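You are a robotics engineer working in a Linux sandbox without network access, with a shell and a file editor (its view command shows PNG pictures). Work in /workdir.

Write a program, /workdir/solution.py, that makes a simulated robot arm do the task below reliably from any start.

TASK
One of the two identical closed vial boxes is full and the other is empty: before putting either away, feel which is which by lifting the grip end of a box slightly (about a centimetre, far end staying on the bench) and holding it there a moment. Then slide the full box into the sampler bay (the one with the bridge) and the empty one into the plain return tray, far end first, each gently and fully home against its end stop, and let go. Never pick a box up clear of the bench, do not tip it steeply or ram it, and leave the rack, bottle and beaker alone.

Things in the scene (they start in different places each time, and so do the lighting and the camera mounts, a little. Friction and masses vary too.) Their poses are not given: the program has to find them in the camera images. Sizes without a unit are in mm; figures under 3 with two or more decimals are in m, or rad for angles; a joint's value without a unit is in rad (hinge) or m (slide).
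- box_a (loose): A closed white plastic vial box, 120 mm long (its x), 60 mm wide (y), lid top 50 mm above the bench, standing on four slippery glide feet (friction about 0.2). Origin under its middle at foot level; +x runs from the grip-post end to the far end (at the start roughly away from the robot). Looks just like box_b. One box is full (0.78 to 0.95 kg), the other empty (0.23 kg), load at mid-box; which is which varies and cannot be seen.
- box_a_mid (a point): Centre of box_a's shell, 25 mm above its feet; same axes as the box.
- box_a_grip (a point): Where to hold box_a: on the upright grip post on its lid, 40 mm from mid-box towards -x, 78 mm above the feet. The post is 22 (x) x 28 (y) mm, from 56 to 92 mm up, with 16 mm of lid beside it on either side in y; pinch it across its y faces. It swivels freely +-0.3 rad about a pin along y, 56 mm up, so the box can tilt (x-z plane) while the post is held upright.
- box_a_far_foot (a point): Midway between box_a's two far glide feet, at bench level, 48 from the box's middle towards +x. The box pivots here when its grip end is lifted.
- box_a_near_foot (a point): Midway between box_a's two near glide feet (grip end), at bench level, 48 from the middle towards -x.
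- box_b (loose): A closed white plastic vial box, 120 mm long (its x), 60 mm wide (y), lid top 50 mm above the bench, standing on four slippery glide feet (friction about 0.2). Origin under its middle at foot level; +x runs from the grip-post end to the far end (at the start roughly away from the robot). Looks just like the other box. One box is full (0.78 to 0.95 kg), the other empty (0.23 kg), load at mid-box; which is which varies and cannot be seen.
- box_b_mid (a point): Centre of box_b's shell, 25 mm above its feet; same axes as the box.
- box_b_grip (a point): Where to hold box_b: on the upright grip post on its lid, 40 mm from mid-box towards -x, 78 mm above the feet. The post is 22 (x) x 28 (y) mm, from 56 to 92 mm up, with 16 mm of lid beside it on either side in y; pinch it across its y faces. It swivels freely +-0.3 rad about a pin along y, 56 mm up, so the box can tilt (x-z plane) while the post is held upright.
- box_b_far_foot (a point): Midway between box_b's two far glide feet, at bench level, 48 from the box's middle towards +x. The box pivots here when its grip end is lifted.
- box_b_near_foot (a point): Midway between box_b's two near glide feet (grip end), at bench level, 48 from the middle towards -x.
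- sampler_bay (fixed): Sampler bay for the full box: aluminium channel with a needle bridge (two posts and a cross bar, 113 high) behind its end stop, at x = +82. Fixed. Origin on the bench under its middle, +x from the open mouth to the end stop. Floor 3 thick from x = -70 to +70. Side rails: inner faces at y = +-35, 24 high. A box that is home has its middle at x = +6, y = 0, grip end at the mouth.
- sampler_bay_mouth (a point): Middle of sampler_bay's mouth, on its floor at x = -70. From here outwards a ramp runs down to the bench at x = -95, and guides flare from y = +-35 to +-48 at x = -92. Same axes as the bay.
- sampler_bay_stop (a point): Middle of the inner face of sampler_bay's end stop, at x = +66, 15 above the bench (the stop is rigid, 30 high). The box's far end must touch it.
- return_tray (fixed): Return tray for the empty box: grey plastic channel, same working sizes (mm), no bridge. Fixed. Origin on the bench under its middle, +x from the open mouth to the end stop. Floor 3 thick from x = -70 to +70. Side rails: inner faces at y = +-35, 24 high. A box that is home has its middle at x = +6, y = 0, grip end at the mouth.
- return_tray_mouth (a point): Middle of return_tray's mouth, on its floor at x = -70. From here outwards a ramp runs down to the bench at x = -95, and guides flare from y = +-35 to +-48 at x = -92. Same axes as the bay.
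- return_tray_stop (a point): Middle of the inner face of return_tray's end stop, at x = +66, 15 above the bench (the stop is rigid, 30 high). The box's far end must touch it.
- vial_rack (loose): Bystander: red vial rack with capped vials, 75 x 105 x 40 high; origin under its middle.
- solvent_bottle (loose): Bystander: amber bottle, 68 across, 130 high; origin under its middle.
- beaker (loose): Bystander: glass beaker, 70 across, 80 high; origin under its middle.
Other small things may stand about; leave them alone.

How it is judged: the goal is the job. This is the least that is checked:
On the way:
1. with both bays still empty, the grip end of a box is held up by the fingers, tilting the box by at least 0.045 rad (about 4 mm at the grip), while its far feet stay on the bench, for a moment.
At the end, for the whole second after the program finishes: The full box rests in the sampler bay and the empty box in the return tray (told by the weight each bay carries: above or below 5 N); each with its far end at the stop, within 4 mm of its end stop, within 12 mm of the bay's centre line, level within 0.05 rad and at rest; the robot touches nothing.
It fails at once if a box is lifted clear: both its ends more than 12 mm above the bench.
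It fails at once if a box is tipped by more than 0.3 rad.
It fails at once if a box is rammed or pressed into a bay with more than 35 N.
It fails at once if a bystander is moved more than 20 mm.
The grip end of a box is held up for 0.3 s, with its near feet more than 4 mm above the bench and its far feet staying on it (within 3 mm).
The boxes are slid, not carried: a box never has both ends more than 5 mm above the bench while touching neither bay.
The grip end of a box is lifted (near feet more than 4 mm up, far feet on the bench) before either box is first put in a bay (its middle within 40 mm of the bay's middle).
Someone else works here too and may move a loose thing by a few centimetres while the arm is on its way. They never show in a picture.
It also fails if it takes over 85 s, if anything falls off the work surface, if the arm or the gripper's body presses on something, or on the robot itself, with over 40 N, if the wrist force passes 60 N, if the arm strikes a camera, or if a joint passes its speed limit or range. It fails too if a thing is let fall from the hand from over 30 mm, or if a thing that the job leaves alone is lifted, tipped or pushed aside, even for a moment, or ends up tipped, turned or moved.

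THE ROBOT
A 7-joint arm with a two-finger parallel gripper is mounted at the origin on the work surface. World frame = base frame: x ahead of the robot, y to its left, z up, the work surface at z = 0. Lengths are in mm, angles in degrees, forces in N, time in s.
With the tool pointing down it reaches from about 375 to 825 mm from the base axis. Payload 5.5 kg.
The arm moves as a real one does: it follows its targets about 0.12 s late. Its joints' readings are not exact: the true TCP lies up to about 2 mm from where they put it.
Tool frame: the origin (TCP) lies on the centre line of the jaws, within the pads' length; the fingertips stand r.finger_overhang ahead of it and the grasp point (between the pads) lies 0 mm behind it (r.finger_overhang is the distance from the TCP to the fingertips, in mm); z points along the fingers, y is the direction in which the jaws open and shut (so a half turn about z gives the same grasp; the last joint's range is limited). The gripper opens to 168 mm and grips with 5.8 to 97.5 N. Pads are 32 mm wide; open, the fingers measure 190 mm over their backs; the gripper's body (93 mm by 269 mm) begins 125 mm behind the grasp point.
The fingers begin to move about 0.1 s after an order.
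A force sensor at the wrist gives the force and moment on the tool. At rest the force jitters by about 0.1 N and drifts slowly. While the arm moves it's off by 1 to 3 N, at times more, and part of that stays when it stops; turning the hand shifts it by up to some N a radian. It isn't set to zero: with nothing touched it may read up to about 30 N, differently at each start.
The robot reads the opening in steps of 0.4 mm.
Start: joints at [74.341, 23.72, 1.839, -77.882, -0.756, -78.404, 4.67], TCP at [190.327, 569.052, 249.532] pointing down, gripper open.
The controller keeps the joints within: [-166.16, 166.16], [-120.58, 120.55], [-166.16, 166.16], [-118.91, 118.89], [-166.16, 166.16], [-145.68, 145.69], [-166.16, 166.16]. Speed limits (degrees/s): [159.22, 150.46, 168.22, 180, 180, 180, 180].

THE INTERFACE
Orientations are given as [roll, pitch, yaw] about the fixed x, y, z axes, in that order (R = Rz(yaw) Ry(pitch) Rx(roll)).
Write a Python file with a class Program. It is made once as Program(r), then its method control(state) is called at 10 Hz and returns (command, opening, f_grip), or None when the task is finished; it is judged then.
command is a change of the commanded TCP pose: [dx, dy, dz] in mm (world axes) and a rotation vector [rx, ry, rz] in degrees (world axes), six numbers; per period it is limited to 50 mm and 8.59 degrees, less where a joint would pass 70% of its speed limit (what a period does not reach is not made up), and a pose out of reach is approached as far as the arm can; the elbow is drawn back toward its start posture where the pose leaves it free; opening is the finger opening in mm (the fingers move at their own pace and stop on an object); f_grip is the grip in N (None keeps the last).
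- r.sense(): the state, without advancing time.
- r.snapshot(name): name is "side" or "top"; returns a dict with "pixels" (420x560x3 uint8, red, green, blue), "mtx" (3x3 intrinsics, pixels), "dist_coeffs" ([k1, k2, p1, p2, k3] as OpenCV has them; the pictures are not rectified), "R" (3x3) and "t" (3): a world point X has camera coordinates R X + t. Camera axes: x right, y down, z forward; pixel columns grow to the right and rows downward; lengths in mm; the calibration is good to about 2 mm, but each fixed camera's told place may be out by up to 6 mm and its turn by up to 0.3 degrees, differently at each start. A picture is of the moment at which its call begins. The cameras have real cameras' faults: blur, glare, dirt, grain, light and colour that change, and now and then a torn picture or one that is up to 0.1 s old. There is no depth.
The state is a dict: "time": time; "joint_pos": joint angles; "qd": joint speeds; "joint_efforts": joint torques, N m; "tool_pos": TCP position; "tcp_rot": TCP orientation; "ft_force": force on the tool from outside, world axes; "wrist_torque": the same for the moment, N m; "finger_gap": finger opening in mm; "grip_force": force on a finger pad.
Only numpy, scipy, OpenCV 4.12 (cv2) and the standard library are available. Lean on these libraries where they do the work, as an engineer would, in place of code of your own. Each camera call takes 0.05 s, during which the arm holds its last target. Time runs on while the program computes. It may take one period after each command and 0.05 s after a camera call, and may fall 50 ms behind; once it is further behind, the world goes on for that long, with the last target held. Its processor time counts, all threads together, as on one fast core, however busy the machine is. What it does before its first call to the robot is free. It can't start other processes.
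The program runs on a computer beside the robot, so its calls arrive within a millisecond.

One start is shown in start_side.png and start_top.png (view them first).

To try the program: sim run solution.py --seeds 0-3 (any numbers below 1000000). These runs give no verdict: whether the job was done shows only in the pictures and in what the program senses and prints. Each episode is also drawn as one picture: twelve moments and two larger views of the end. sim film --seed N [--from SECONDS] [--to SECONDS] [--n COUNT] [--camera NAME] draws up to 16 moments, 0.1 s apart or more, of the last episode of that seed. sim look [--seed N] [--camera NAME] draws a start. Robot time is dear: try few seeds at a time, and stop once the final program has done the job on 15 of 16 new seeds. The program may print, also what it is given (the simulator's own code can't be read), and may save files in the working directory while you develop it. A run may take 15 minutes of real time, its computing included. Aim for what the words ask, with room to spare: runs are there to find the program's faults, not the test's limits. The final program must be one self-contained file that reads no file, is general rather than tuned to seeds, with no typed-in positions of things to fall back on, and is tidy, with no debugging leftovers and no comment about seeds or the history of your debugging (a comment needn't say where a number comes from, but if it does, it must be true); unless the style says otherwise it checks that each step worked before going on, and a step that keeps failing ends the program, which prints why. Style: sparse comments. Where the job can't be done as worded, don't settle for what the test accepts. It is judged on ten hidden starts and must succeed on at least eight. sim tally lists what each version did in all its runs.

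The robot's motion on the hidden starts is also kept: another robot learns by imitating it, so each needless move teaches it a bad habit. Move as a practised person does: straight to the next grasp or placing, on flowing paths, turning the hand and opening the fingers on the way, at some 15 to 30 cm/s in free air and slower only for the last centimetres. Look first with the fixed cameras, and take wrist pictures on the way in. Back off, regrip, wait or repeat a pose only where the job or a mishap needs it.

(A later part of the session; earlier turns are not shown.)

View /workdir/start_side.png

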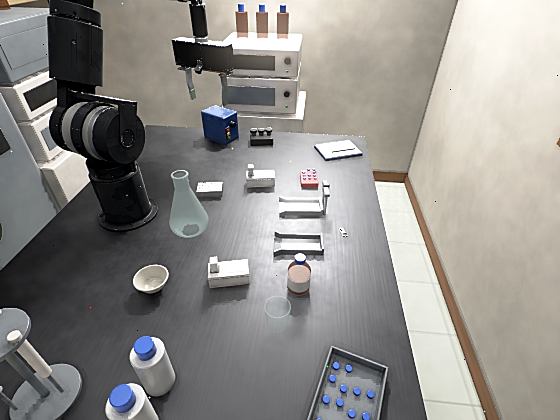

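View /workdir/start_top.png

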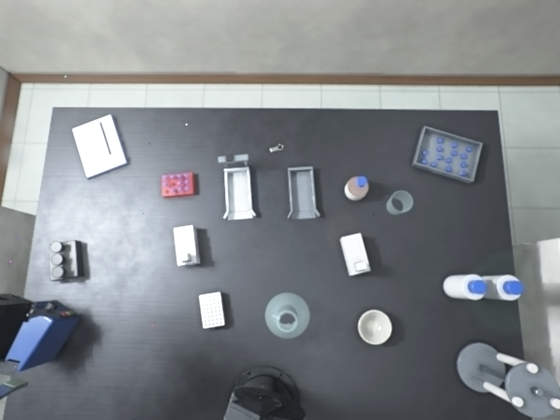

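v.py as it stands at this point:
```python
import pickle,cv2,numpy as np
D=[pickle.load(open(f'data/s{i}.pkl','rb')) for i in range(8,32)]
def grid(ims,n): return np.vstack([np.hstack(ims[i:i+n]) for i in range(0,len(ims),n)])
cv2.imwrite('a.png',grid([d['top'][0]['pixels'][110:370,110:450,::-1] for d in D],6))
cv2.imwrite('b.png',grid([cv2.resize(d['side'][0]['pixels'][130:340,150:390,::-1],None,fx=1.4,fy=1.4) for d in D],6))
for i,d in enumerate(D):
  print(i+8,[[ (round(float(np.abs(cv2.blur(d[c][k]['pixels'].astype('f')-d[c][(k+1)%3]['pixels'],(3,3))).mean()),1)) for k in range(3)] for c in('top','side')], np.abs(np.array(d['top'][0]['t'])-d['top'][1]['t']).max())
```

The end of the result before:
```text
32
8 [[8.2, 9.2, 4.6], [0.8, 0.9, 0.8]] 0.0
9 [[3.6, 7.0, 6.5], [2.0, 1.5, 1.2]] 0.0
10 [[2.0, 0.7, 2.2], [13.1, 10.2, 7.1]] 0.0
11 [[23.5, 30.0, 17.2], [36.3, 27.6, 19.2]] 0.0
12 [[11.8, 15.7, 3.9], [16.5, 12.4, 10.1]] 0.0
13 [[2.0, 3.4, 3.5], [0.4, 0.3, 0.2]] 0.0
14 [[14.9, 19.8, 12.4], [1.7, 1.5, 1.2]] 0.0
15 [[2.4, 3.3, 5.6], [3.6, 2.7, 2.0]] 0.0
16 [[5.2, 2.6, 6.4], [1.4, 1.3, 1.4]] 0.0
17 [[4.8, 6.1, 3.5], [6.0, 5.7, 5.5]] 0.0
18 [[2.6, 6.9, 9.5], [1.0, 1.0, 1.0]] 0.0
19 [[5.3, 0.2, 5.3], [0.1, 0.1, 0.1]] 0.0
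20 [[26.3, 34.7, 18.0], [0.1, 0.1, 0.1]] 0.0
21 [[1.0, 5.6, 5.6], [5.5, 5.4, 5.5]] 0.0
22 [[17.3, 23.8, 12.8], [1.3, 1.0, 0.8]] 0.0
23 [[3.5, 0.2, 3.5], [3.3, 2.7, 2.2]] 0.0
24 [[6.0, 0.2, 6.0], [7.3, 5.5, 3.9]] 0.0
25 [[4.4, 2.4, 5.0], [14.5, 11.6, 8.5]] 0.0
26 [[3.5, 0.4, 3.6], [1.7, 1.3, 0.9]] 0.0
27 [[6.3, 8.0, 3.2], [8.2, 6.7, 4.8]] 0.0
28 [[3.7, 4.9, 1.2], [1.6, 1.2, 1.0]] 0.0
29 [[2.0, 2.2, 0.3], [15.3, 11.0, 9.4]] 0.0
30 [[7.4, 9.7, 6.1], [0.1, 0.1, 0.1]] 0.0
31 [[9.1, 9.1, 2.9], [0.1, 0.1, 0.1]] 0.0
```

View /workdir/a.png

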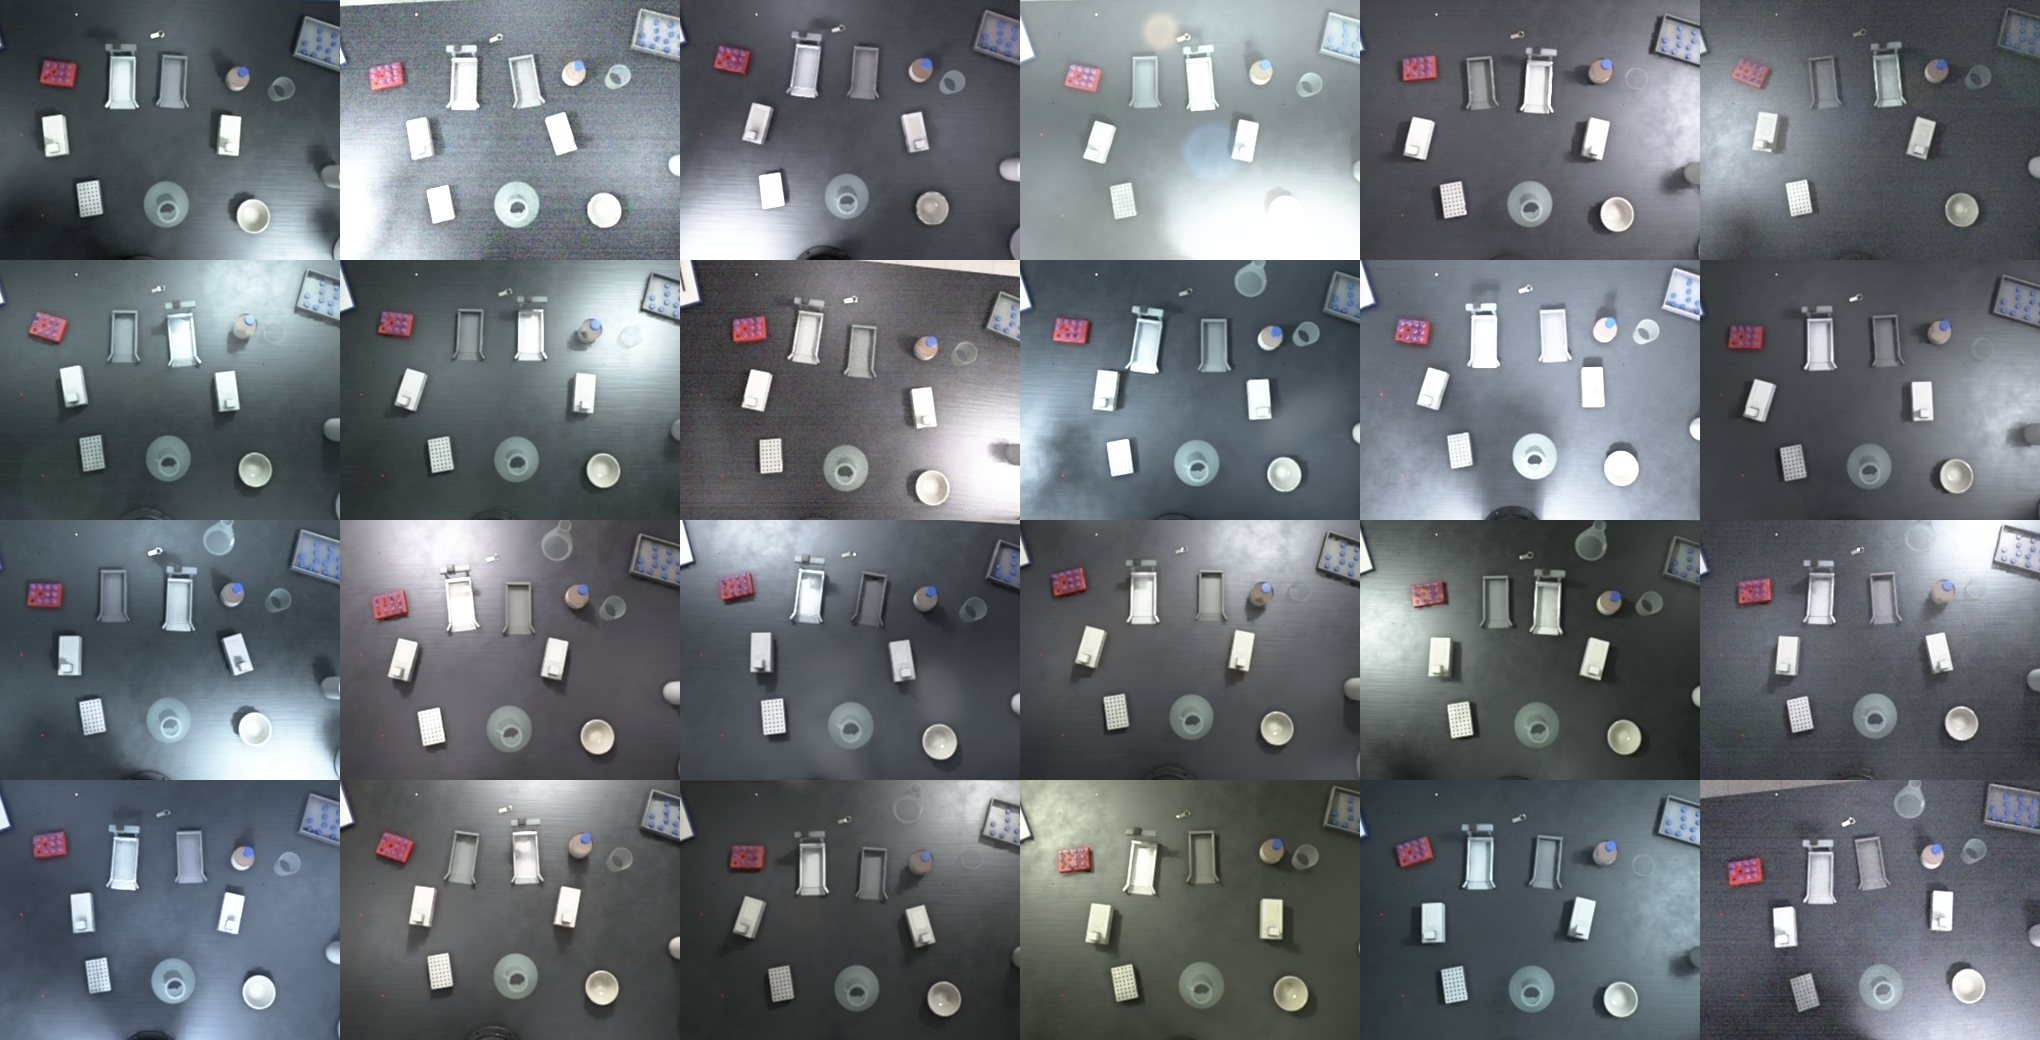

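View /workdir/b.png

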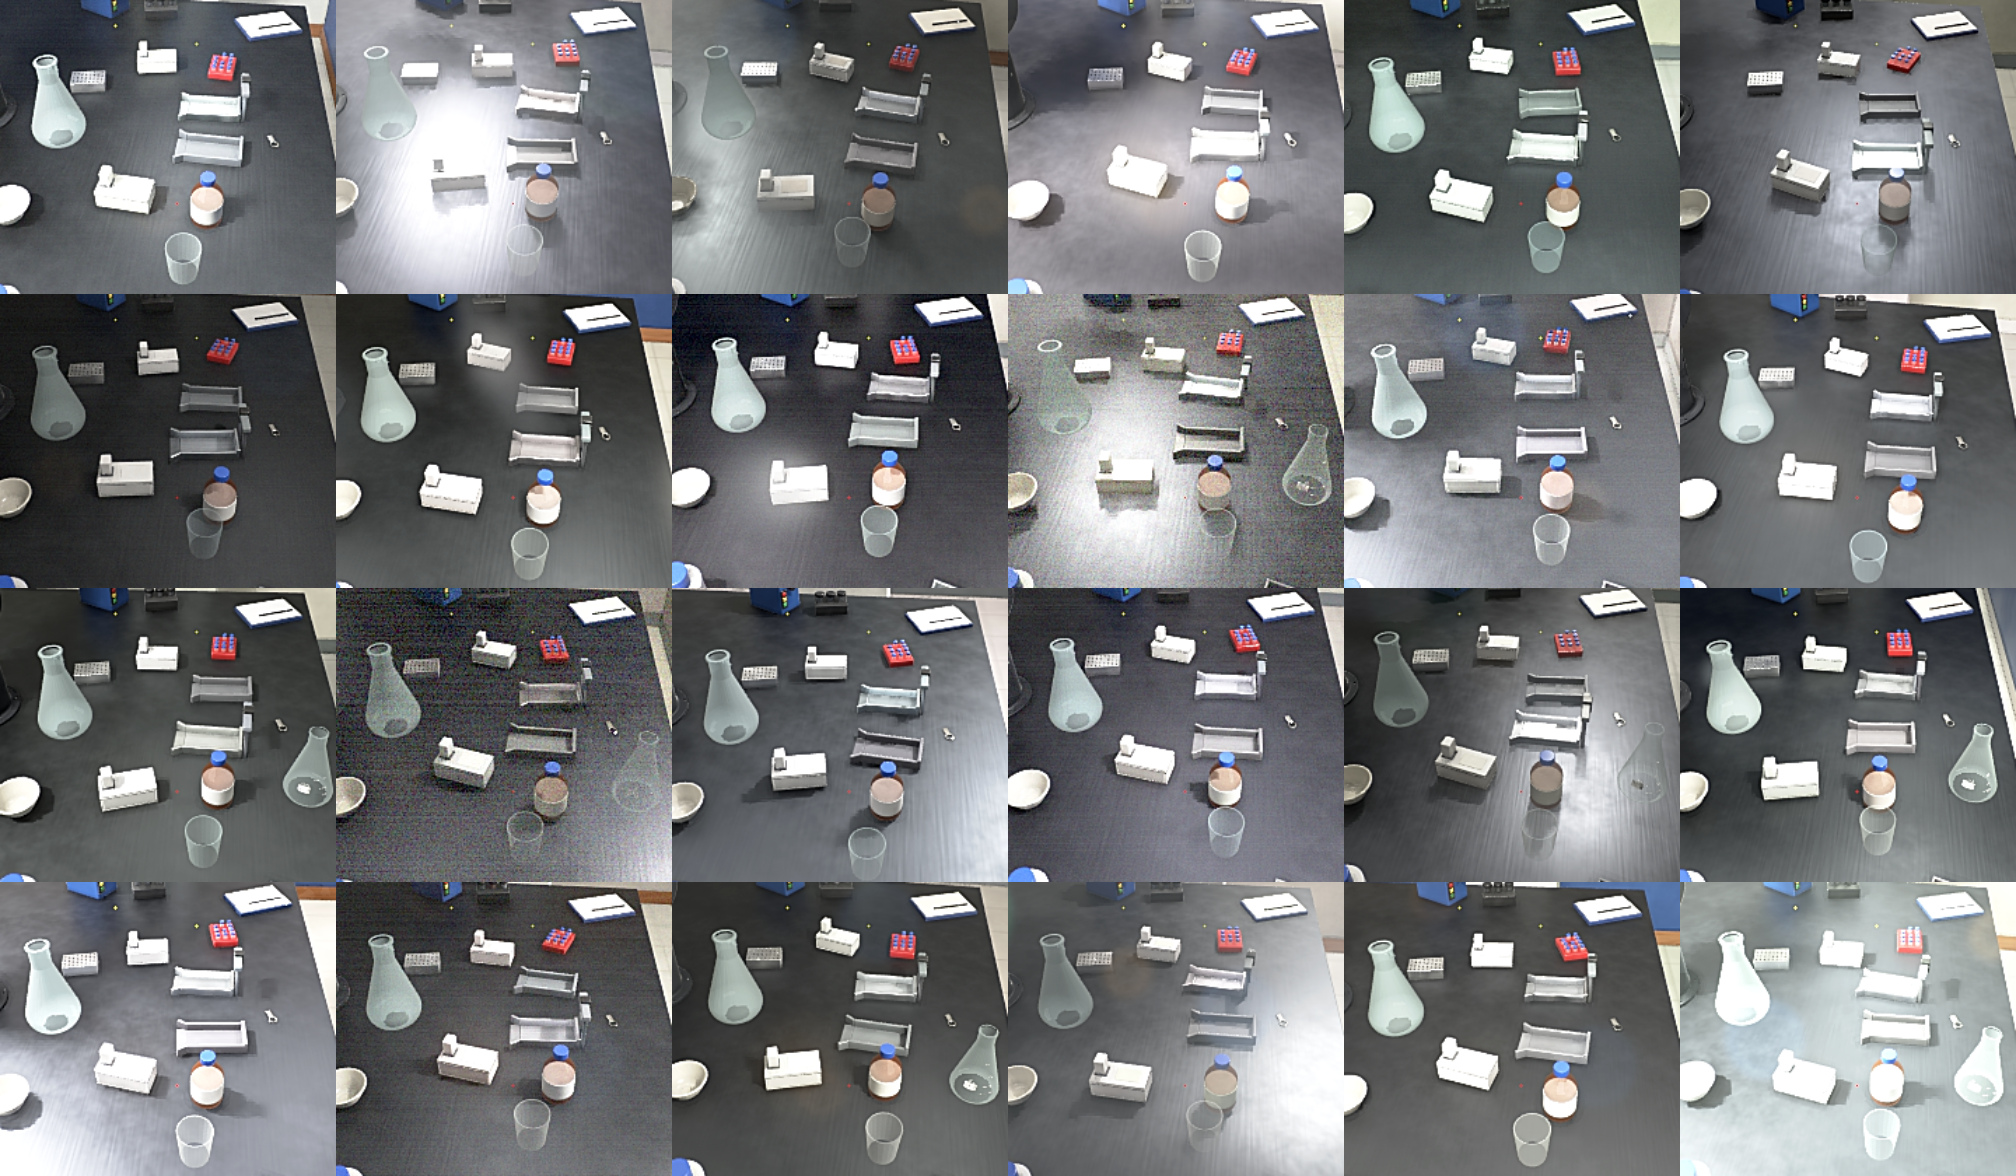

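```bash
cd /workdir; cat > vis.py <<'E'
"""Weigh one vial box by its grip end, then slide each box home into its bay.

Units: mm, rad, N, s. A planar pose is (x, y, yaw); a hand pose is (x, y, z, yaw).
"""
import cv2
import numpy as np
from scipy.ndimage import gaussian_filter1d
from scipy.spatial.transform import Rotation

cv2.setNumThreads(1)

# Shapes are upright blocks: (x, y, yaw, length, width, bottom, top).
BOX = [(0, 0, 0, 120, 60, 2, 50), (-40, 0, 0, 22, 28, 50, 92)]
CHANNEL = [(-12.5, 0, 0, 165, 70, 0, 2), (70, 0, 0, 8, 82, 0, 30),
           (-2, 38, 0, 136, 6, 0, 24), (-2, -38, 0, 136, 6, 0, 24),
           (-80, 44, -0.53, 26, 6, 0, 24), (-80, -44, 0.53, 26, 6, 0, 24)]
CROSS_BAR = [(82, 0, 0, 20, 94, 103, 113)]


def rot(yaw):
    c, s = np.cos(yaw), np.sin(yaw)
    return np.array([[c, -s], [s, c]])


def place(points, pose):
    out = np.array(points, float)
    out[..., :2] = out[..., :2] @ rot(pose[2]).T + pose[:2]
    return out


def place_blocks(blocks, pose):
    out = place(blocks, pose)
    out[:, 2] += pose[2]
    return out


def rays_hit(eye, rays, blocks, reach):
    """Which rays eye + s * ray, s < reach, enter one of the blocks."""
    hit = np.zeros(rays.shape[:-1], bool)
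    for x, y, yaw, length, width, bottom, top in blocks:
        turn = (0, 0, -yaw)
        origin = place(eye - (x, y, (bottom + top) / 2), turn)
        half = np.array([length, width, top - bottom]) / 2 - 0.2
        d = place(rays, turn) + 1e-9
        a, b = (-half - origin) / d, (half - origin) / d
        enter, leave = np.minimum(a, b).max(-1), np.maximum(a, b).min(-1)
        hit |= (enter < leave) & (enter < reach)
    return hit


def edge_pieces(blocks):
    """The blocks' edges cut into short pieces of four points each."""
    pieces = []
    for x, y, yaw, length, width, bottom, top in blocks:
        ring = np.array([(1, 1), (-1, 1), (-1, -1), (1, -1)]) * (length / 2, width / 2)
        low, high = (place(np.c_[ring, [z] * 4], (x, y, yaw)) for z in (bottom, top))
        for i in range(4):
            for a, b in ((low[i - 1], low[i]), (high[i - 1], high[i]), (low[i], high[i])):
                n = 4 * int(np.linalg.norm(b - a) / 18 + 0.4)
                pieces.append((a + np.outer(np.arange(1, n + 1) / (n + 1), b - a)).reshape(-1, 4, 3))
    return np.concatenate(pieces)


class View:
    """The mean of some pictures from one camera, with edge-based pose fitting."""

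    def __init__(self, shots):
        self.K, self.dist, self.R, self.t = (
            np.array(shots[0][k], float) for k in ("mtx", "dist_coeffs", "R", "t"))
        self.eye = -self.R.T @ self.t
        greys = [cv2.cvtColor(np.asarray(s["pixels"]), cv2.COLOR_RGB2GRAY).astype("f") for s in shots]
        greys = [g * (120 / max(g.mean(), 1)) for g in greys]
        grey = np.median(greys, 0) if len(greys) > 1 else greys[0]
        self.grey = cv2.GaussianBlur(grey, (0, 0), 0.7)
        self.grad = cv2.merge([cv2.Scharr(self.grey, -1, i, 1 - i, scale=1 / 32) for i in (1, 0)])

    def project(self, points):
        uv = cv2.projectPoints(points.reshape(-1, 3), cv2.Rodrigues(self.R)[0], self.t, self.K, self.dist)[0]
        return uv.reshape(points.shape[:-1] + (2,))

    def visible_edges(self, shape, pose, hidden_by=()):
        """Pieces in sight, their picture normals (inward on the outline), and which are outline."""
        pieces = edge_pieces(shape)
        blocks = place_blocks(shape, pose)
        world = place(pieces, pose)
        seen = ~rays_hit(self.eye, world - self.eye, [*blocks, *hidden_by], 1).any(1)
        uv = self.project(world[:, ::3])
        seen &= np.linalg.norm(uv[:, 1] - uv[:, 0], axis=1) > 1.2
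        pieces, world = pieces[seen], world[seen]
        mid = world.mean(1)
        across = np.cross(world[:, 3] - world[:, 0], mid - self.eye)
        across /= np.linalg.norm(across, axis=1, keepdims=True)
        probes = mid - self.eye + across * np.array([1.5, -1.5, 12, -12])[:, None, None]
        left, right, far_left, far_right = rays_hit(self.eye, probes, blocks, np.inf)
        across[right & ~left] *= -1
        outline = left != right
        keep = outline | (far_left & far_right)
        if keep.sum() < 3:
            return None
        normals = (self.project(mid + across) - self.project(mid))[keep]
        return pieces[keep], normals / np.linalg.norm(normals, axis=1, keepdims=True), outline[keep]

    def contrast(self, edges, pose, shifts):
        """Edge strength of each piece, for each xy shift of the pose."""
        pieces, normals, outline = edges
        world = place(pieces, pose).reshape(-1, 3)
        uv = self.project(world + np.array([(0, 0, 0), (1, 0, 0), (0, 1, 0)])[:, None]).reshape(3, -1)
        maps = (uv[0] + shifts @ (uv[1:] - uv[0])).astype("f").reshape(len(shifts), -1, 2)
        grad = cv2.remap(self.grad, maps, None, cv2.INTER_LINEAR).reshape(len(shifts), -1, 8)
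        step = np.einsum("spk,pk->sp", grad, np.tile(normals / 4, 4).astype("f"))
        return np.where(outline, np.maximum(step, -0.3 * step), 0.6 * abs(step))

    def search(self, shape, pose, span, step, turns, hidden_by=()):
        edges = self.visible_edges(shape, pose, hidden_by)
        if edges is None:
            return np.array(pose), 0.0
        line = np.arange(-span, span + step / 2, step)
        shifts = np.stack(np.meshgrid(line, line), -1).reshape(-1, 2)
        scores = np.array([np.sqrt(self.contrast(edges, pose + np.array([0, 0, a]), shifts)).mean(1)
                           for a in turns])
        i, j = np.unravel_index(scores.argmax(), scores.shape)
        return pose + np.r_[shifts[j], turns[i]], float(scores[i, j])

    def fit(self, shape, pose, span, turn, hidden_by=()):
        turns = np.linspace(-turn, turn, 2 * round(turn / 0.05) + 1)
        pose, _ = self.search(shape, pose, span, 2, turns, hidden_by)
        return self.search(shape, pose, 2.5, 0.5, np.linspace(-0.04, 0.04, 9) if turn else [0], hidden_by)

    def plan_view(self, height, cell):
        """The reachable bench in front of the robot: columns along x, rows along y."""
        corner, size = np.array([200.0, -640.0]), np.array([720, 1280])
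        x, y = (corner[i] - cell / 2 + np.arange(20, size[i], 40.0) for i in (0, 1))
        coarse = self.project(np.stack(np.broadcast_arrays(x[None], y[:, None], height), -1))
        maps = cv2.resize(coarse.astype("f"), tuple(size // cell))
        return cv2.remap(self.grey, maps, None, cv2.INTER_LINEAR, borderMode=cv2.BORDER_REPLICATE), corner

    def rectangles(self, length, width, height, count):
        """Poses of the rectangles most clearly brighter than the bench on all four sides."""
        cell = 4
        plan, corner = self.plan_view(height, cell)
        size = plan.shape[::-1]
        a, b = round(length / 2 / cell), round(width / 2 / cell)
        yaws, scores = np.arange(-0.72, 0.73, 0.12), []
        for yaw in yaws:
            warp = cv2.getRotationMatrix2D((size[0] / 2, size[1] / 2), np.degrees(yaw), 1)
            warp[0, 2] += (size[1] - size[0]) / 2
            turned = cv2.warpAffine(plan, warp, (size[1],) * 2, borderMode=cv2.BORDER_REPLICATE)
            score = 0
            for axis, half, run in ((1, a, (1, 2 * b - 3)), (0, b, (2 * a - 3, 1))):
                grad = cv2.Sobel(turned, -1, axis, 1 - axis, scale=1 / 8)
                for sign in (1, -1):
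                    edge = np.sqrt(cv2.dilate(np.clip(sign * grad, 0.1, 20), None))
                    score = score + np.roll(np.log(cv2.blur(edge, run)), sign * half, axis)
            scores.append(cv2.warpAffine(score, warp, size, flags=cv2.INTER_LINEAR | cv2.WARP_INVERSE_MAP))
        scores = np.array(scores)
        best, poses = scores.max(0), []
        for _ in range(count):
            col, row = cv2.minMaxLoc(best)[3]
            poses.append(np.r_[corner + cell * np.array([col, row]), yaws[scores[:, row, col].argmax()]])
            cv2.circle(best, (col, row), 14, -9, -1)
        return poses
E
cat > t1.py <<'E'
import pickle,time
from vis import *
np.set_printoptions(precision=2,suppress=True,linewidth=200)
for i in range(0,32,2):
    d=pickle.load(open(f'data/s{i}.pkl','rb'));t=time.time();v=View(d['top'])
    for nm,sh,a,o in(('box',BOX,(120,66,40,7),0),('ch',CHANNEL,(168,82,20,6),10)):
        f=[v.fit(sh,p+[o,0,0],12,.15) for p in v.rectangles(*a)]
        print(i,nm,' | '.join('%4.0f %4.0f %5.2f %.1f q%.1f'%(*p,s,np.percentile(v.contrast(v.visible_edges(sh,p),p,np.zeros((1,2)))[0]**.5,20)) for p,s in f))
    print(time.time()-t)
E
OMP_NUM_THREADS=1 python3 t1.py
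```

```text
0 box  484 -216  0.14 6.2 q6.2 |  480  234 -0.28 4.2 q2.8 |  273  172  0.17 4.5 q1.2 |  612  120  0.29 2.8 q1.4 |  296  -38 -0.78 2.3 q0.6 |  660  119 -0.50 2.3 q1.1 |  627 -134  0.04 3.2 q0.9
0 ch  652  120 -0.04 5.5 q4.2 |  662 -122  0.05 4.2 q3.7 |  514  234 -0.30 2.9 q1.0 |  520 -221  0.12 3.6 q0.7 |  804  587 -0.52 1.7 q0.3 |  248  -46  0.61 1.7 q0.4
0.18204188346862793
2 box  482 -232 -0.27 6.7 q6.4 |  470  237 -0.22 5.4 q4.9 |  274  171  0.18 5.7 q1.9 |  292  -36 -0.72 2.6 q1.1 |  616 -104  0.29 3.1 q1.5 |  664 -105  0.32 3.0 q1.2 |  662  110  0.10 3.5 q0.8
2 ch  655 -106 -0.01 6.5 q5.7 |  674  126  0.09 4.5 q3.9 |  320  190  0.23 4.1 q0.8 |  458  236 -0.23 2.7 q0.7 |  800  585 -0.49 2.0 q0.4 |  512 -252 -0.32 4.0 q0.6
0.16778182983398438
4 box  480  250 -0.24 6.5 q6.6 |  468 -261 -0.21 6.3 q5.9 |  266  169  0.20 4.3 q1.1 |  810 -536 -0.28 2.7 q1.0 |  290  -42 -0.86 2.5 q0.9 |  712  -98 -0.77 2.5 q0.6 |  620  -86 -0.41 2.7 q0.6
4 ch  658  -90 -0.09 6.5 q6.3 |  650  123  0.03 4.6 q4.6 |  828 -562 -0.46 2.1 q0.8 |  812  594 -0.32 2.3 q0.6 |  202 -346  0.21 2.2 q0.6 |  474  263 -0.25 3.3 q0.7
0.16580462455749512
6 box  484 -244 -0.11 5.7 q5.9 |  468  236 -0.06 6.2 q5.6 |  265  166  0.19 5.1 q0.8 |  820 -538 -0.29 2.8 q1.1 |  286  -43 -0.81 2.9 q1.1 |  628   68  0.41 2.6 q0.6 |  680   74  0.41 2.7 q0.7
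6 ch  668   76  0.09 6.3 q6.3 |  655  -95 -0.07 5.2 q5.4 |  836 -569 -0.54 2.2 q0.8 |  254  -68 -0.58 2.0 q0.7 |  806  598 -0.18 2.2 q0.5 |  458  234 -0.07 2.9 q0.5
0.1693425178527832
8 box  482 -264 -0.09 7.4 q6.2 |  468  287  0.19 6.4 q2.8 |  269  168  0.18 6.1 q1.7 |  820 -538 -0.27 2.9 q1.3 |  620   86 -0.29 3.6 q1.3 |  670   82 -0.29 3.5 q1.0 |  677  -80  0.29 2.5 q1.3
8 ch  658   84  0.02 7.6 q7.7 |  667  -84 -0.03 5.5 q4.9 |  836 -562 -0.31 2.9 q0.9 |  702   84 -0.05 4.1 q1.4 |  244  -86 -0.55 2.0 q0.5 |  816  594 -0.34 2.6 q0.6
0.16558289527893066
10 box  470 -280  0.19 6.0 q5.3 |  484  226 -0.19 5.8 q5.0 |  268  170  0.19 5.0 q0.6 |  687   76  0.17 3.0 q1.3 |  638   85 -0.41 2.9 q1.1 |  817 -532 -0.28 2.5 q1.0 |  232 -354  0.78 2.2 q0.5
10 ch  677   82 -0.08 6.2 q6.1 |  676 -114 -0.04 3.9 q2.6 |  812  598 -0.20 2.3 q0.4 |  312  190  0.21 3.2 q0.8 |  832 -574 -0.22 1.8 q0.8 |  252  -53  0.34 1.8 q0.7
0.16845130920410156
12 box  466 -270 -0.23 5.5 q4.6 |  464  289 -0.18 5.6 q2.2 |  286  176  0.19 4.9 q1.6 |  802 -528 -0.25 2.6 q1.2 |  610  -85 -0.41 2.8 q1.2 |  654  -86  0.34 2.7 q0.8 |  650  110  0.10 3.0 q1.2
12 ch  648  -89 -0.06 5.9 q5.4 |  660  100  0.09 4.4 q4.1 |  816 -584  0.91 2.4 q1.3 |  814  600 -0.33 2.2 q0.4 |  696  -92 -0.29 2.7 q0.8 |  245  -78 -0.65 1.8 q0.4
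0.17301177978515625
14 box  478  245  0.23 6.2 q5.2 |  473 -244  0.11 6.3 q6.1 |  794 -518 -0.29 2.5 q1.3 |  264  174  0.19 4.8 q1.1 |  636  -86  0.11 4.3 q1.6 |  636   99 -0.01 3.6 q0.6 |  288  -36 -0.74 2.3 q0.6
14 ch  650  -96  0.12 5.8 q5.0 |  658   92  0.00 4.5 q4.0 |  802 -572  0.91 2.4 q1.1 |  208 -326 -0.50 2.0 q0.4 |  808  604 -0.33 2.3 q0.5 |  252  -60 -0.72 1.7 q0.7
0.16641545295715332
16 box  470 -296  0.21 5.3 q5.1 |  469  240 -0.08 6.3 q6.7 |  282  168  0.19 4.8 q1.6 |  817 -542 -0.25 2.8 q1.0 |  668  111 -0.04 3.4 q0.6 |  288  -94  0.82 2.3 q0.5 |  728  102 -0.41 2.3 q1.0
16 ch  677  104 -0.03 5.9 q5.4 |  648  -83  0.01 4.5 q4.2 |  816 -594  0.87 2.1 q1.2 |  246  -82 -0.54 1.8 q0.6 |  720  100 -0.17 2.9 q0.8 |  507 -303  0.16 3.3 q0.6
0.1654977798461914
18 box  486 -243  0.04 4.0 q3.9 |  468  269 -0.23 3.9 q1.7 |  286  174  0.19 3.9 q0.9 |  818 -532 -0.28 2.7 q1.2 |  295  -40 -0.81 2.5 q0.6 |  649 -278 -0.22 2.2 q0.7 |  292  -90  0.67 2.1 q0.5
18 ch  641  115  0.03 4.7 q4.7 |  665 -116  0.07 4.3 q4.2 |  836 -554 -0.41 2.3 q0.6 |  810  598 -0.36 1.6 q0.2 |  818 -618 -0.20 2.0 q0.9 |  714 -461 -0.91 1.6 q0.4
0.16720247268676758
20 box  468 -292  0.27 6.0 q4.5 |  462  242  0.03 6.3 q5.9 |  266  164  0.20 5.2 q1.6 |  654 -108 -0.29 2.6 q0.9 |  602 -102 -0.41 2.7 q1.0 |  810 -534 -0.30 2.3 q1.1 |  682  120  0.02 3.3 q0.7
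20 ch  643 -106 -0.04 6.1 q5.5 |  672  112  0.01 3.9 q3.6 |  836 -574 -0.03 1.9 q0.9 |  808  592 -0.35 2.2 q0.4 |  690 -108 -0.29 2.5 q1.0 |  496 -279  0.32 3.6 q1.1
0.16391611099243164
22 box  468 -214  0.20 6.1 q5.3 |  466  226  0.12 5.3 q4.3 |  284  172  0.18 5.4 q2.1 |  638   86 -0.03 4.7 q1.4 |  684   84  0.47 2.3 q0.5 |  816 -536 -0.28 2.5 q1.4 |  219 -336  0.18 2.7 q0.6
22 ch  672   95 -0.03 6.3 q5.7 |  676 -108 -0.10 3.4 q2.7 |  206 -346  0.05 2.0 q0.4 |  799  584 -0.50 2.1 q0.3 |  316  172  0.18 3.7 q0.8 |  770  622 -0.87 1.3 q0.3
0.16875815391540527
24 box  469 -236 -0.26 7.0 q6.5 |  460  252  0.02 5.2 q4.1 |  280  180  0.19 5.8 q1.7 |  602  -86  0.29 3.3 q1.5 |  648  -84 -0.41 3.3 q1.4 |  814 -521 -0.28 2.7 q1.6 |  283  -32 -0.67 2.3 q0.6
24 ch  642  -83 -0.02 7.3 q4.9 |  660   85  0.04 5.1 q4.2 |  312  180  0.19 4.2 q1.3 |  448  270  0.03 2.9 q0.8 |  208 -348  0.51 2.1 q0.3 |  249  167  0.22 3.4 q0.5
0.16255927085876465
26 box  464  230  0.14 5.9 q5.0 |  472 -246 -0.22 6.2 q6.2 |  262  171  0.18 5.1 q1.5 |  808 -535 -0.28 2.3 q1.0 |  652   96 -0.41 2.6 q0.8 |  602  100  0.29 2.9 q1.3 |  282  -41 -0.88 2.4 q0.8
26 ch  642  103 -0.03 6.4 q6.2 |  668 -112  0.06 4.6 q4.8 |  816  604 -0.18 2.2 q0.4 |  202 -348  0.32 2.1 q0.5 |  828 -562 -0.46 1.9 q0.6 |  684   99 -0.17 2.9 q0.7
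0.16514325141906738
28 box  456 -262  0.28 6.4 q5.4 |  476  286 -0.27 5.3 q3.3 |  618   98  0.03 5.5 q2.7 |  800 -526 -0.39 3.0 q1.4 |  264  174  0.19 5.3 q1.4 |  614  -99 -0.08 4.0 q1.3 |  662   90  0.41 3.1 q1.5
28 ch  652   90  0.02 7.1 q6.5 |  640 -112 -0.06 4.6 q3.8 |  804 -572  0.91 2.8 q1.1 |  492 -266  0.21 3.5 q0.5 |  210 -327 -0.23 2.6 q0.4 |  549  282 -0.19 2.5 q0.4
0.1634693145751953
30 box  475 -224 -0.23 6.4 q4.8 |  458  241  0.08 6.1 q4.0 |  656  112  0.01 3.8 q1.0 |  796 -530 -0.29 3.0 q1.4 |  280  170  0.19 5.0 q1.7 |  718  105 -0.39 2.7 q1.4 |  221 -316 -0.53 3.1 q1.0
30 ch  665  104 -0.01 6.6 q5.2 |  670 -118 -0.10 4.7 q3.9 |  817 -591  0.80 2.4 q1.2 |  208 -328 -0.40 2.1 q0.4 |  708  105  0.05 4.2 q1.1 |  250  -66 -0.79 1.7 q0.4
0.16022086143493652
```

```bash
cd /workdir; cat >> vis.py <<'E'

    def support(self, shape, pose, hidden_by=()):
        """High only where nearly all of the shape's edges show."""
        edges = self.visible_edges(shape, pose, hidden_by)
        if edges is None:
            return 0.0
        return float(np.exp(np.log(self.contrast(edges, pose, np.zeros((1, 2))) + 0.3).mean()))

    def best_two(self, shape, guesses, grip_x, taken=()):
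        fits = [self.fit(shape, guess, 12, 0.15)[0] for guess in guesses
                if 330 < np.linalg.norm(place((grip_x, 0), guess)) < 825]
        found = []
        for support, pose in sorted(((self.support(shape, p), p) for p in fits), key=lambda f: -f[0]):
            if support > 3 and all(np.linalg.norm((pose - p)[:2]) > 80 for p in (*found, *taken)):
                found.append(pose)
        return found[:2]


def find_scene(top, side):
    """Poses of sampler, tray and both boxes as each camera sees them, or None."""
    bays = top.best_two(CHANNEL, [p + (10, 0, 0) for p in top.rectangles(168, 82, 20, 6)], -34)
    boxes = top.best_two(BOX, top.rectangles(120, 66, 40, 7), -40, bays)
    if len(bays) < 2 or len(boxes) < 2:
        return None
    from_top = np.array(bays + boxes)
    from_side = np.array([side.fit(s, p, 20, 0)[0] for s, p in zip((CHANNEL, CHANNEL, BOX, BOX), from_top)])
    bridge = [top.fit(CROSS_BAR, from_top[i], 2, 0)[1] + side.fit(CROSS_BAR, from_side[i], 2, 0)[1] / 3
              for i in (0, 1)]
    order = [0, 1, 2, 3] if bridge[0] > bridge[1] else [1, 0, 2, 3]
    return from_top[order], from_side[order]
E
cat > t2.py <<'E'
import pickle,time
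from vis import *
np.set_printoptions(precision=1,suppress=True,linewidth=200)
def draw(v,items,crop,k=5):
    im=cv2.cvtColor(np.clip(cv2.resize(v.grey,None,fx=k,fy=k,interpolation=cv2.INTER_CUBIC),0,255).astype('u1'),cv2.COLOR_GRAY2BGR)
    for sh,p,*h in items:
        e=v.visible_edges(sh,p,*h)
        if e is None: continue
        for uv,o in zip(v.project(place(e[0],p)),e[2]):
            for q in uv: cv2.circle(im,tuple(((q+.5)*k).astype(int).tolist()),1,(0,0,255) if o else (0,255,0),-1)
    return im[crop[0]*k:crop[1]*k,crop[2]*k:crop[3]*k]
if __name__=='__main__':
  ims=[]
  for i in range(32):
    d=pickle.load(open(f'data/s{i}.pkl','rb'));v=View(d['top']);s=View(d['side'])
    a,b=find_scene(v,s)
    print(i,' '.join('(%3.0f %4.0f %5.2f)'%tuple(p) for p in a),'d',(b-a)[:,0],(b-a)[:,1],'br',np.array([w.fit(CROSS_BAR,p[j],2,0)[1] for w,p in((v,a),(s,b)) for j in(0,1)]),[round(w.support(sh,q)) for w,p in((v,a),(s,b)) for sh,q in zip((CHANNEL,CHANNEL,BOX,BOX),p)])
    if i in(1,3):
        S=(CHANNEL+CROSS_BAR,CHANNEL,BOX,BOX)
        ims.append(np.hstack([draw(v,zip(S,a),(145,285,175,375)),draw(s,zip(S,b),(150,290,180,380))]))
  cv2.imwrite('a.png',np.vstack(ims))
E
OMP_NUM_THREADS=1 python3 t2.py
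```

View /workdir/a.png

```text
0 (652  120 -0.04) (662 -122  0.05) (484 -216  0.14) (480  234 -0.28) d [-6.5 -7.  -4.5 -7.5] [-4. -6. -1.  1.] br [5.2 0.7 5.8 1.4] [27, 17, 32, 14, 15, 13, 4, 18]
1 (645  -78 -0.06) (653   91  0.00) (461 -248 -0.07) (465  296  0.27) d [6.  7.5 5.  7. ] [-14.5 -15.5 -12.  -15.5] br [4.3 0.8 4.7 0.7] [27, 13, 28, 15, 13, 9, 13, 25]
2 (655 -106 -0.01) (674  126  0.09) (482 -232 -0.27) (470  237 -0.22) d [-0.5 -5.  -3.  -4. ] [-3.5 -3.5  3.5  1.5] br [5.  0.9 2.7 1. ] [38, 18, 37, 29, 13, 16, 22, 22]
3 (653 -128  0.05) (681   87 -0.04) (460 -260 -0.22) (460  228  0.07) d [2.  1.  1.5 4.5] [-2.5 -4.   2.5 -7. ] br [4.6 1.1 4.2 0.7] [39, 17, 37, 30, 16, 15, 37, 42]
4 (658  -90 -0.09) (650  123  0.03) (480  250 -0.24) (468 -261 -0.21) d [ 2.5 -1.  -2.   2. ] [-2.5 -1.   1.5 -0.5] br [5.9 1.3 6.4 1.1] [38, 19, 37, 34, 16, 20, 35, 30]
5 (672   94  0.04) (641  -96  0.10) (456 -259 -0.29) (480  276 -0.11) d [ 0.5  0.5  0.  -5.5] [ 1.  -1.  -2.   8.5] br [4.7 0.8 3.7 1.4] [30, 20, 24, 15, 5, 8, 3, 7]
6 (668   76  0.09) (655  -95 -0.07) (468  236 -0.06) (484 -244 -0.11) d [6.5 4.5 6.5 3. ] [3.5 5.  4.5 8. ] br [5.3 1.8 6.1 1.4] [36, 25, 35, 27, 17, 19, 32, 44]
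7 (662  124  0.03) (680 -115  0.04) (464 -223  0.19) (472  280 -0.16) d [-4.  -3.5 -3.  -3.5] [3.  4.5 5.5 4. ] br [3.1 1.  5.  0.7] [35, 13, 37, 31, 16, 12, 27, 27]
8 (658   84  0.02) (667  -84 -0.03) (482 -264 -0.09) (468  287  0.19) d [-3.  -2.5 -3.  -4.5] [-8.  -5.   0.5 -5. ] br [5.1 1.4 6.1 1.3] [54, 31, 48, 32, 15, 16, 19, 26]
9 (678   94 -0.04) (676 -108  0.13) (483 -214  0.24) (491  239  0.17) d [-12. -10.  -9. -17.] [-2.  -4.5 -2.   4.5] br [4.5 0.9 4.7 1.1] [18, 21, 17, 11, 11, 8, 3, 13]
10 (677   82 -0.08) (676 -114 -0.04) (484  226 -0.19) (470 -280  0.19) d [-2. -1. -6. -2.] [14. 13. 15. 10.] br [4.8 1.  4.7 0.7] [34, 13, 35, 33, 14, 8, 24, 14]
11 (654  -76  0.09) (664  109  0.00) (452  250 -0.27) (454 -218 -0.22) d [7.  5.5 4.  5. ] [3.5 5.5 9.  6. ] br [3.5 1.1 5.  0.5] [9, 11, 13, 12, 10, 11, 14, 9]
12 (648  -89 -0.06) (660  100  0.09) (466 -270 -0.23) (464  289 -0.18) d [ -7.5  -9.   -7.  -11. ] [-3.5  2.   2.   1.5] br [4.4 0.7 5.9 1.1] [31, 18, 27, 26, 12, 12, 23, 28]
13 (665 -109  0.09) (662  104  0.11) (462 -213 -0.30) (486  283 -0.14) d [ -7.5  -7.  -10.  -10. ] [ 0.  -3.5  3.   2. ] br [4.4 0.9 3.9 0.8] [33, 12, 39, 19, 17, 15, 18, 21]
14 (650  -96  0.12) (658   92  0.00) (473 -244  0.11) (478  245  0.23) d [ 0.5 -1.   1.  -0.5] [-12.  -12.   -7.  -14.5] br [3.2 0.9 5.3 0.8] [32, 19, 37, 34, 17, 16, 54, 67]
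15 (678 -106  0.01) (676   98 -0.03) (476  278 -0.26) (473 -278 -0.12) d [-1.5 -1.  -1.  -2. ] [-7.  -2.  -2.5  1.5] br [3.5 0.6 6.5 0.7] [38, 16, 27, 26, 13, 14, 23, 30]
16 (677  104 -0.03) (648  -83  0.01) (469  240 -0.08) (470 -296  0.21) d [0.5 3.  1.5 4. ] [-4.   1.5  1.5  4. ] br [3.9 0.9 6.6 1.6] [29, 20, 34, 26, 14, 18, 25, 19]
17 (634  110 -0.11) (641 -110  0.02) (455 -253  0.07) (474  230 -0.06) d [4.  3.5 5.  2. ] [ -8.5 -11.   -7.5  -7.5] br [5.6 0.7 5.1 1.7] [33, 21, 34, 28, 16, 12, 7, 17]
18 (641  115  0.03) (665 -116  0.07) (486 -243  0.04) (468  269 -0.23) d [-2.5 -1.  -4.  -4. ] [ 9.   9.   7.5 12.5] br [4.6 1.1 5.3 0.6] [20, 17, 11, 11, 11, 11, 17, 18]
19 (668  103  0.03) (681 -116  0.08) (470 -228  0.03) (470  288 -0.25) d [-2.  -2.5 -4.  -2. ] [-7.  -5.  -3.  -2.5] br [4.1 0.6 5.6 0.6] [43, 15, 39, 24, 17, 13, 15, 19]
20 (643 -106 -0.04) (672  112  0.01) (462  242  0.03) (468 -292  0.27) d [1.5 0.  1.  2. ] [-5.5 -6.  -4.5  1.5] br [4.8 1.1 5.7 0.5] [34, 15, 38, 34, 14, 15, 34, 32]
21 (676   92  0.10) (660  -97  0.00) (480 -207 -0.24) (485  267 -0.21) d [-11.   -9.5  -8.   -8. ] [-13.5 -10.5  -8.5 -13.5] br [3.3 1.1 4.8 1.4] [34, 13, 40, 31, 10, 11, 38, 41]
22 (672   95 -0.03) (676 -108 -0.10) (468 -214  0.20) (466  226  0.12) d [-4.  -2.5 -2.  -3. ] [3.5 1.  7.  7.5] br [3.2 0.8 4.8 1.2] [34, 11, 34, 25, 13, 12, 34, 38]
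23 (658   97  0.01) (672 -130  0.01) (474 -228 -0.19) (478  258 -0.22) d [-10.   -8.5  -7.  -10.5] [-3.5  3.   2.   0.5] br [3.6 1.2 5.4 0.7] [45, 11, 38, 30, 15, 14, 26, 29]
24 (642  -83 -0.02) (660   85  0.04) (469 -236 -0.26) (460  252  0.02) d [6.5 3.5 3.5 4.5] [-20.5   9.5 -16.5 -22. ] br [4.8 0.8 4.9 0.8] [43, 24, 42, 24, 19, 10, 22, 28]
25 (656  104 -0.06) (652 -106  0.04) (454  209 -0.07) (452 -276  0.17) d [7. 7. 7. 4.] [ 7.   8.5 12.  10. ] br [4.9 0.8 7.2 1. ] [41, 21, 38, 37, 18, 22, 40, 29]
26 (642  103 -0.03) (668 -112  0.06) (472 -246 -0.22) (464  230  0.14) d [5.5 6.5 7.5 4. ] [-2.  -2.5 -0.5 -0.5] br [5.  1.2 5.4 0.8] [35, 20, 35, 32, 11, 14, 11, 18]
27 (664  -96  0.07) (660  111 -0.11) (490 -232 -0.19) (481  233 -0.09) d [-7.5 -7.5 -9.  -6. ] [-1.5  0.   4.5  0. ] br [3.2 1.  5.4 0.7] [36, 21, 39, 34, 13, 19, 35, 42]
28 (652   90  0.02) (640 -112 -0.06) (456 -262  0.28) (476  286 -0.27) d [1.5 1.  1.5 5. ] [-12.  -6.  -2. -10.] br [4.  1.  5.5 0.7] [42, 20, 39, 24, 19, 15, 31, 32]
29 (646  120 -0.10) (678  -76  0.01) (460 -288 -0.07) (456  250 -0.12) d [ 0.5  0.  -1.5  0. ] [-2.5 -7.   0.5  4. ] br [2.5 0.9 2.8 0.9] [34, 16, 40, 24, 11, 6, 23, 24]
30 (665  104 -0.01) (670 -118 -0.10) (475 -224 -0.23) (458  241  0.08) d [5. 5. 4. 3.] [-4.5  0.5  3.   4. ] br [4.6 0.7 6.1 0.6] [40, 21, 36, 30, 12, 18, 19, 25]
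31 (652   91 -0.12) (681  -80  0.03) (490  218 -0.00) (484 -288 -0.21) d [-16.5 -15.5 -18.  -17. ] [-10.   -3.   -2.5   0.5] br [5.4 1.5 3.5 0.8] [31, 17, 37, 30, 3, 5, 7, 4]
```

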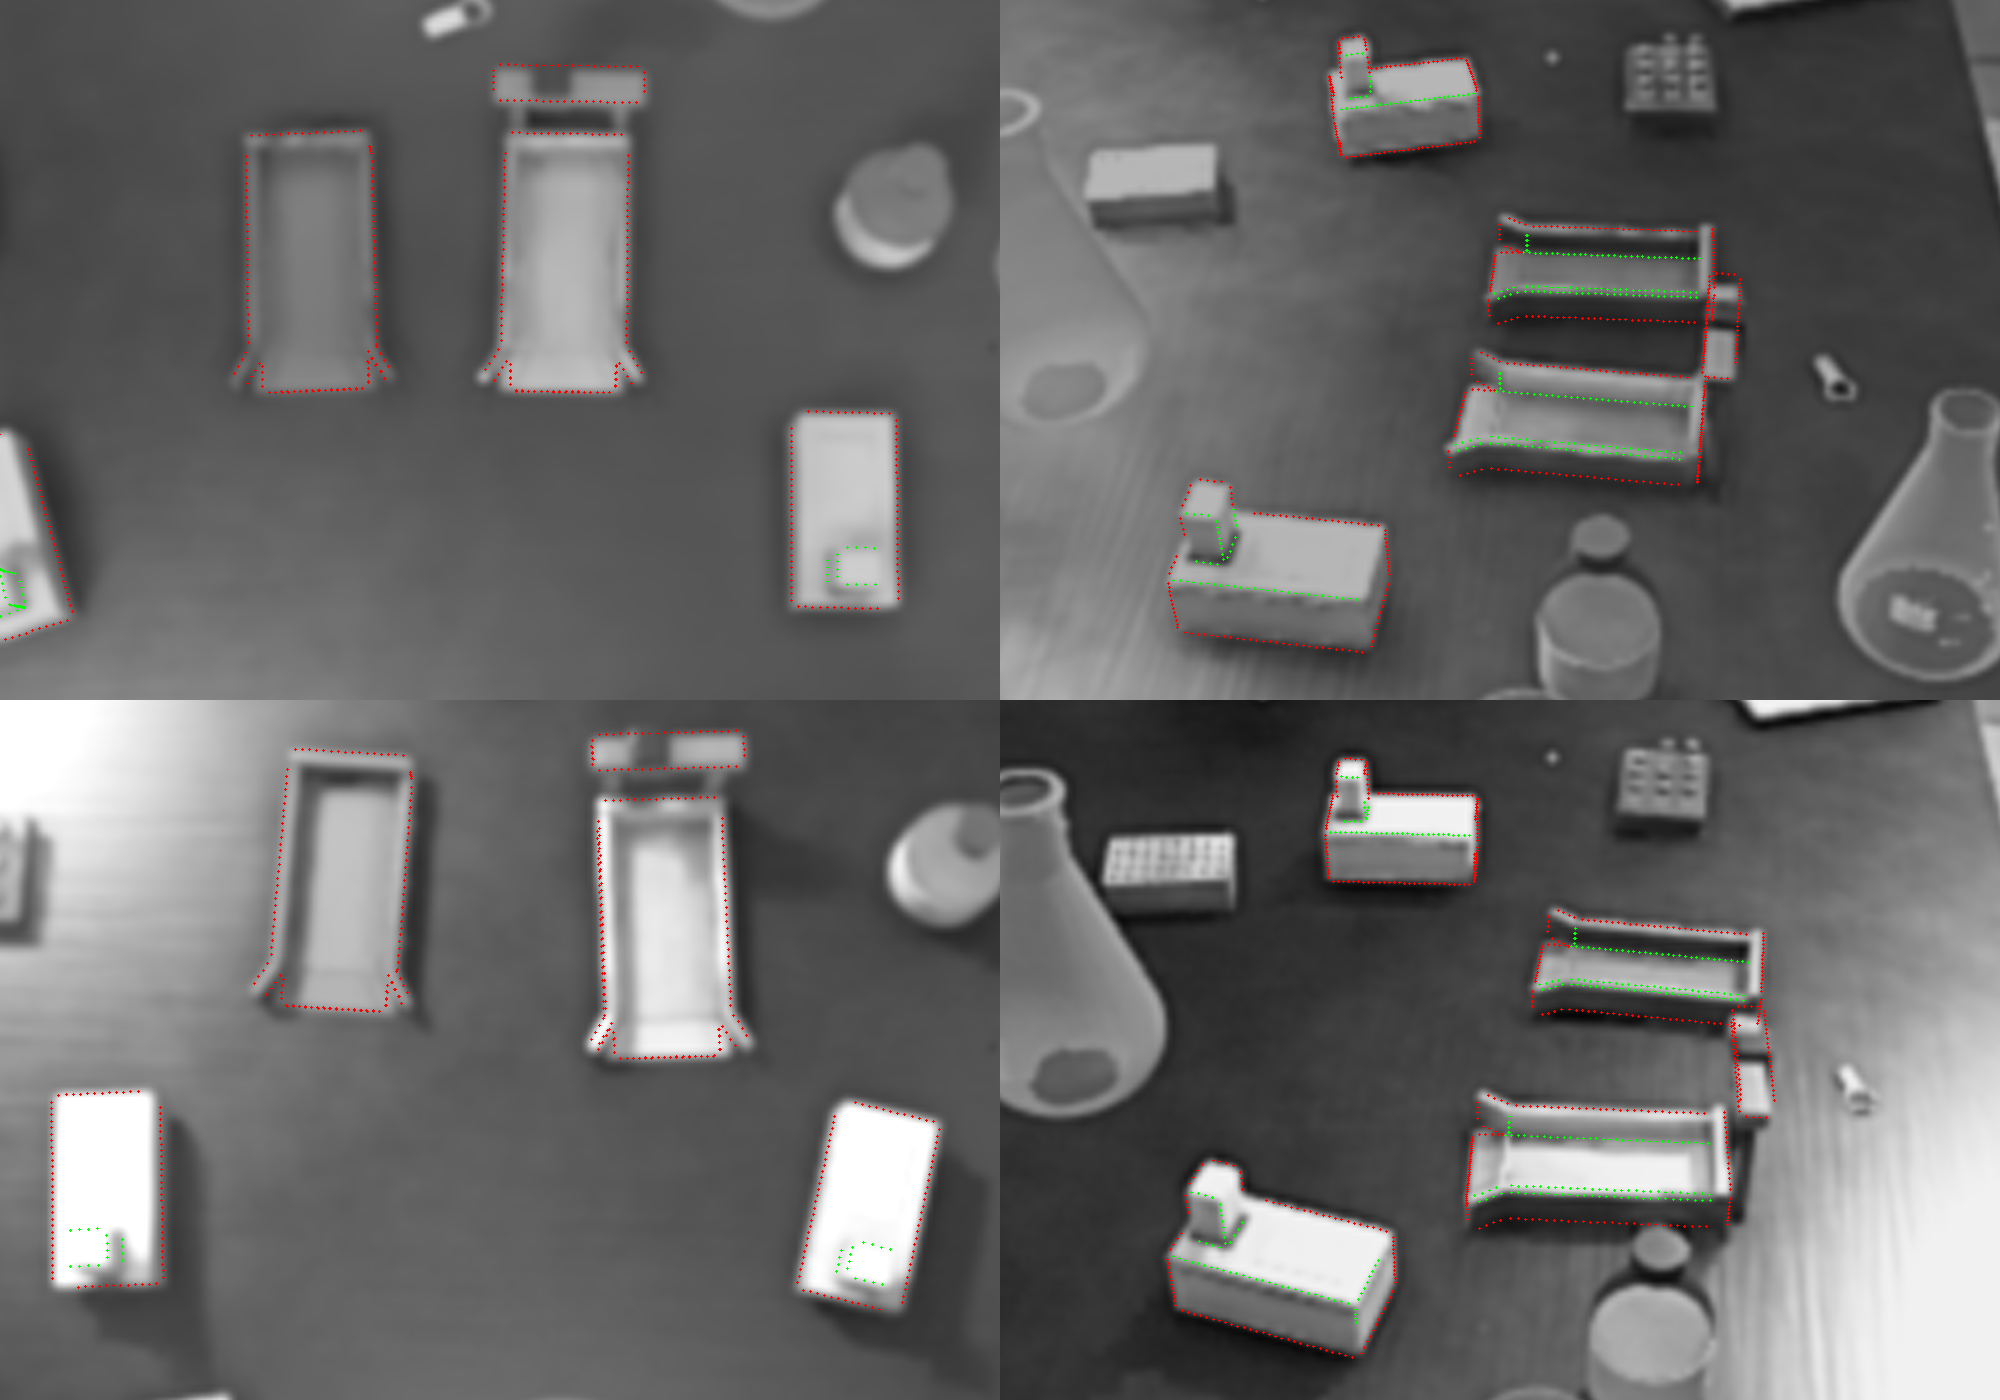

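```bash
cd /workdir; cat > t3.py <<'E'
import pickle
from vis import *
V=[]
for i in range(0,32,2):
    d=pickle.load(open(f'data/s{i}.pkl','rb'));v=View(d['top']);s=View(d['side']);V.append((v,s,*find_scene(v,s)))
def ch(t=6,st=8,rw=70,rx=-95,fy=44): return [((70+rx)/2,0,0,70-rx,rw,0,2),(66+st/2,0,0,st,70+2*t,0,30),(-2,35+t/2,0,136,t,0,24),(-2,-35-t/2,0,136,t,0,24),(-80,fy,-.53,26,t,0,24),(-80,-fy,.53,26,t,0,24)]
for k in [{},dict(t=7),dict(t=8),dict(t=9),dict(t=8,st=10),dict(t=8,st=12),dict(t=8,rw=78),dict(t=8,rw=84),dict(t=8,fy=46),dict(t=8,fy=48)]:
    print(k,[round(np.mean([v.fit(ch(**k),a[j],4,.05)[1] for v,s,a,b in V]),2) for j in(0,1)])
for L,W,z in[(120,60,2),(122,62,2),(120,60,5),(122,62,6),(118,58,2),(120,60,10)]:
    B=[(0,0,0,L,W,z,50),BOX[1]]
    print(L,W,z,np.mean([v.fit(B,a[j],4,.05)[1] for v,s,a,b in V for j in(2,3)]),np.mean([s.fit(B,b[j],4,.05)[1] for v,s,a,b in V for j in(2,3)]))
E
OMP_NUM_THREADS=1 python3 t3.py
```

```text
{} [np.float64(6.25), np.float64(4.51)]
{'t': 7} [np.float64(6.32), np.float64(4.58)]
{'t': 8} [np.float64(6.24), np.float64(4.54)]
{'t': 9} [np.float64(5.77), np.float64(4.3)]
{'t': 8, 'st': 10} [np.float64(6.24), np.float64(4.54)]
{'t': 8, 'st': 12} [np.float64(6.16), np.float64(4.46)]
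{'t': 8, 'rw': 78} [np.float64(6.91), np.float64(4.97)]
{'t': 8, 'rw': 84} [np.float64(6.88), np.float64(4.91)]
{'t': 8, 'fy': 46} [np.float64(6.18), np.float64(4.51)]
{'t': 8, 'fy': 48} [np.float64(6.03), np.float64(4.36)]
120 60 2 5.900070212781429 5.753534555435181
122 62 2 5.812719017267227 5.706158325076103
120 60 5 5.965991817414761 5.776994042098522
122 62 6 5.9000352919101715 5.795231282711029
118 58 2 5.801967978477478 5.696920491755009
120 60 10 5.96070646494627 5.6156637743115425
```

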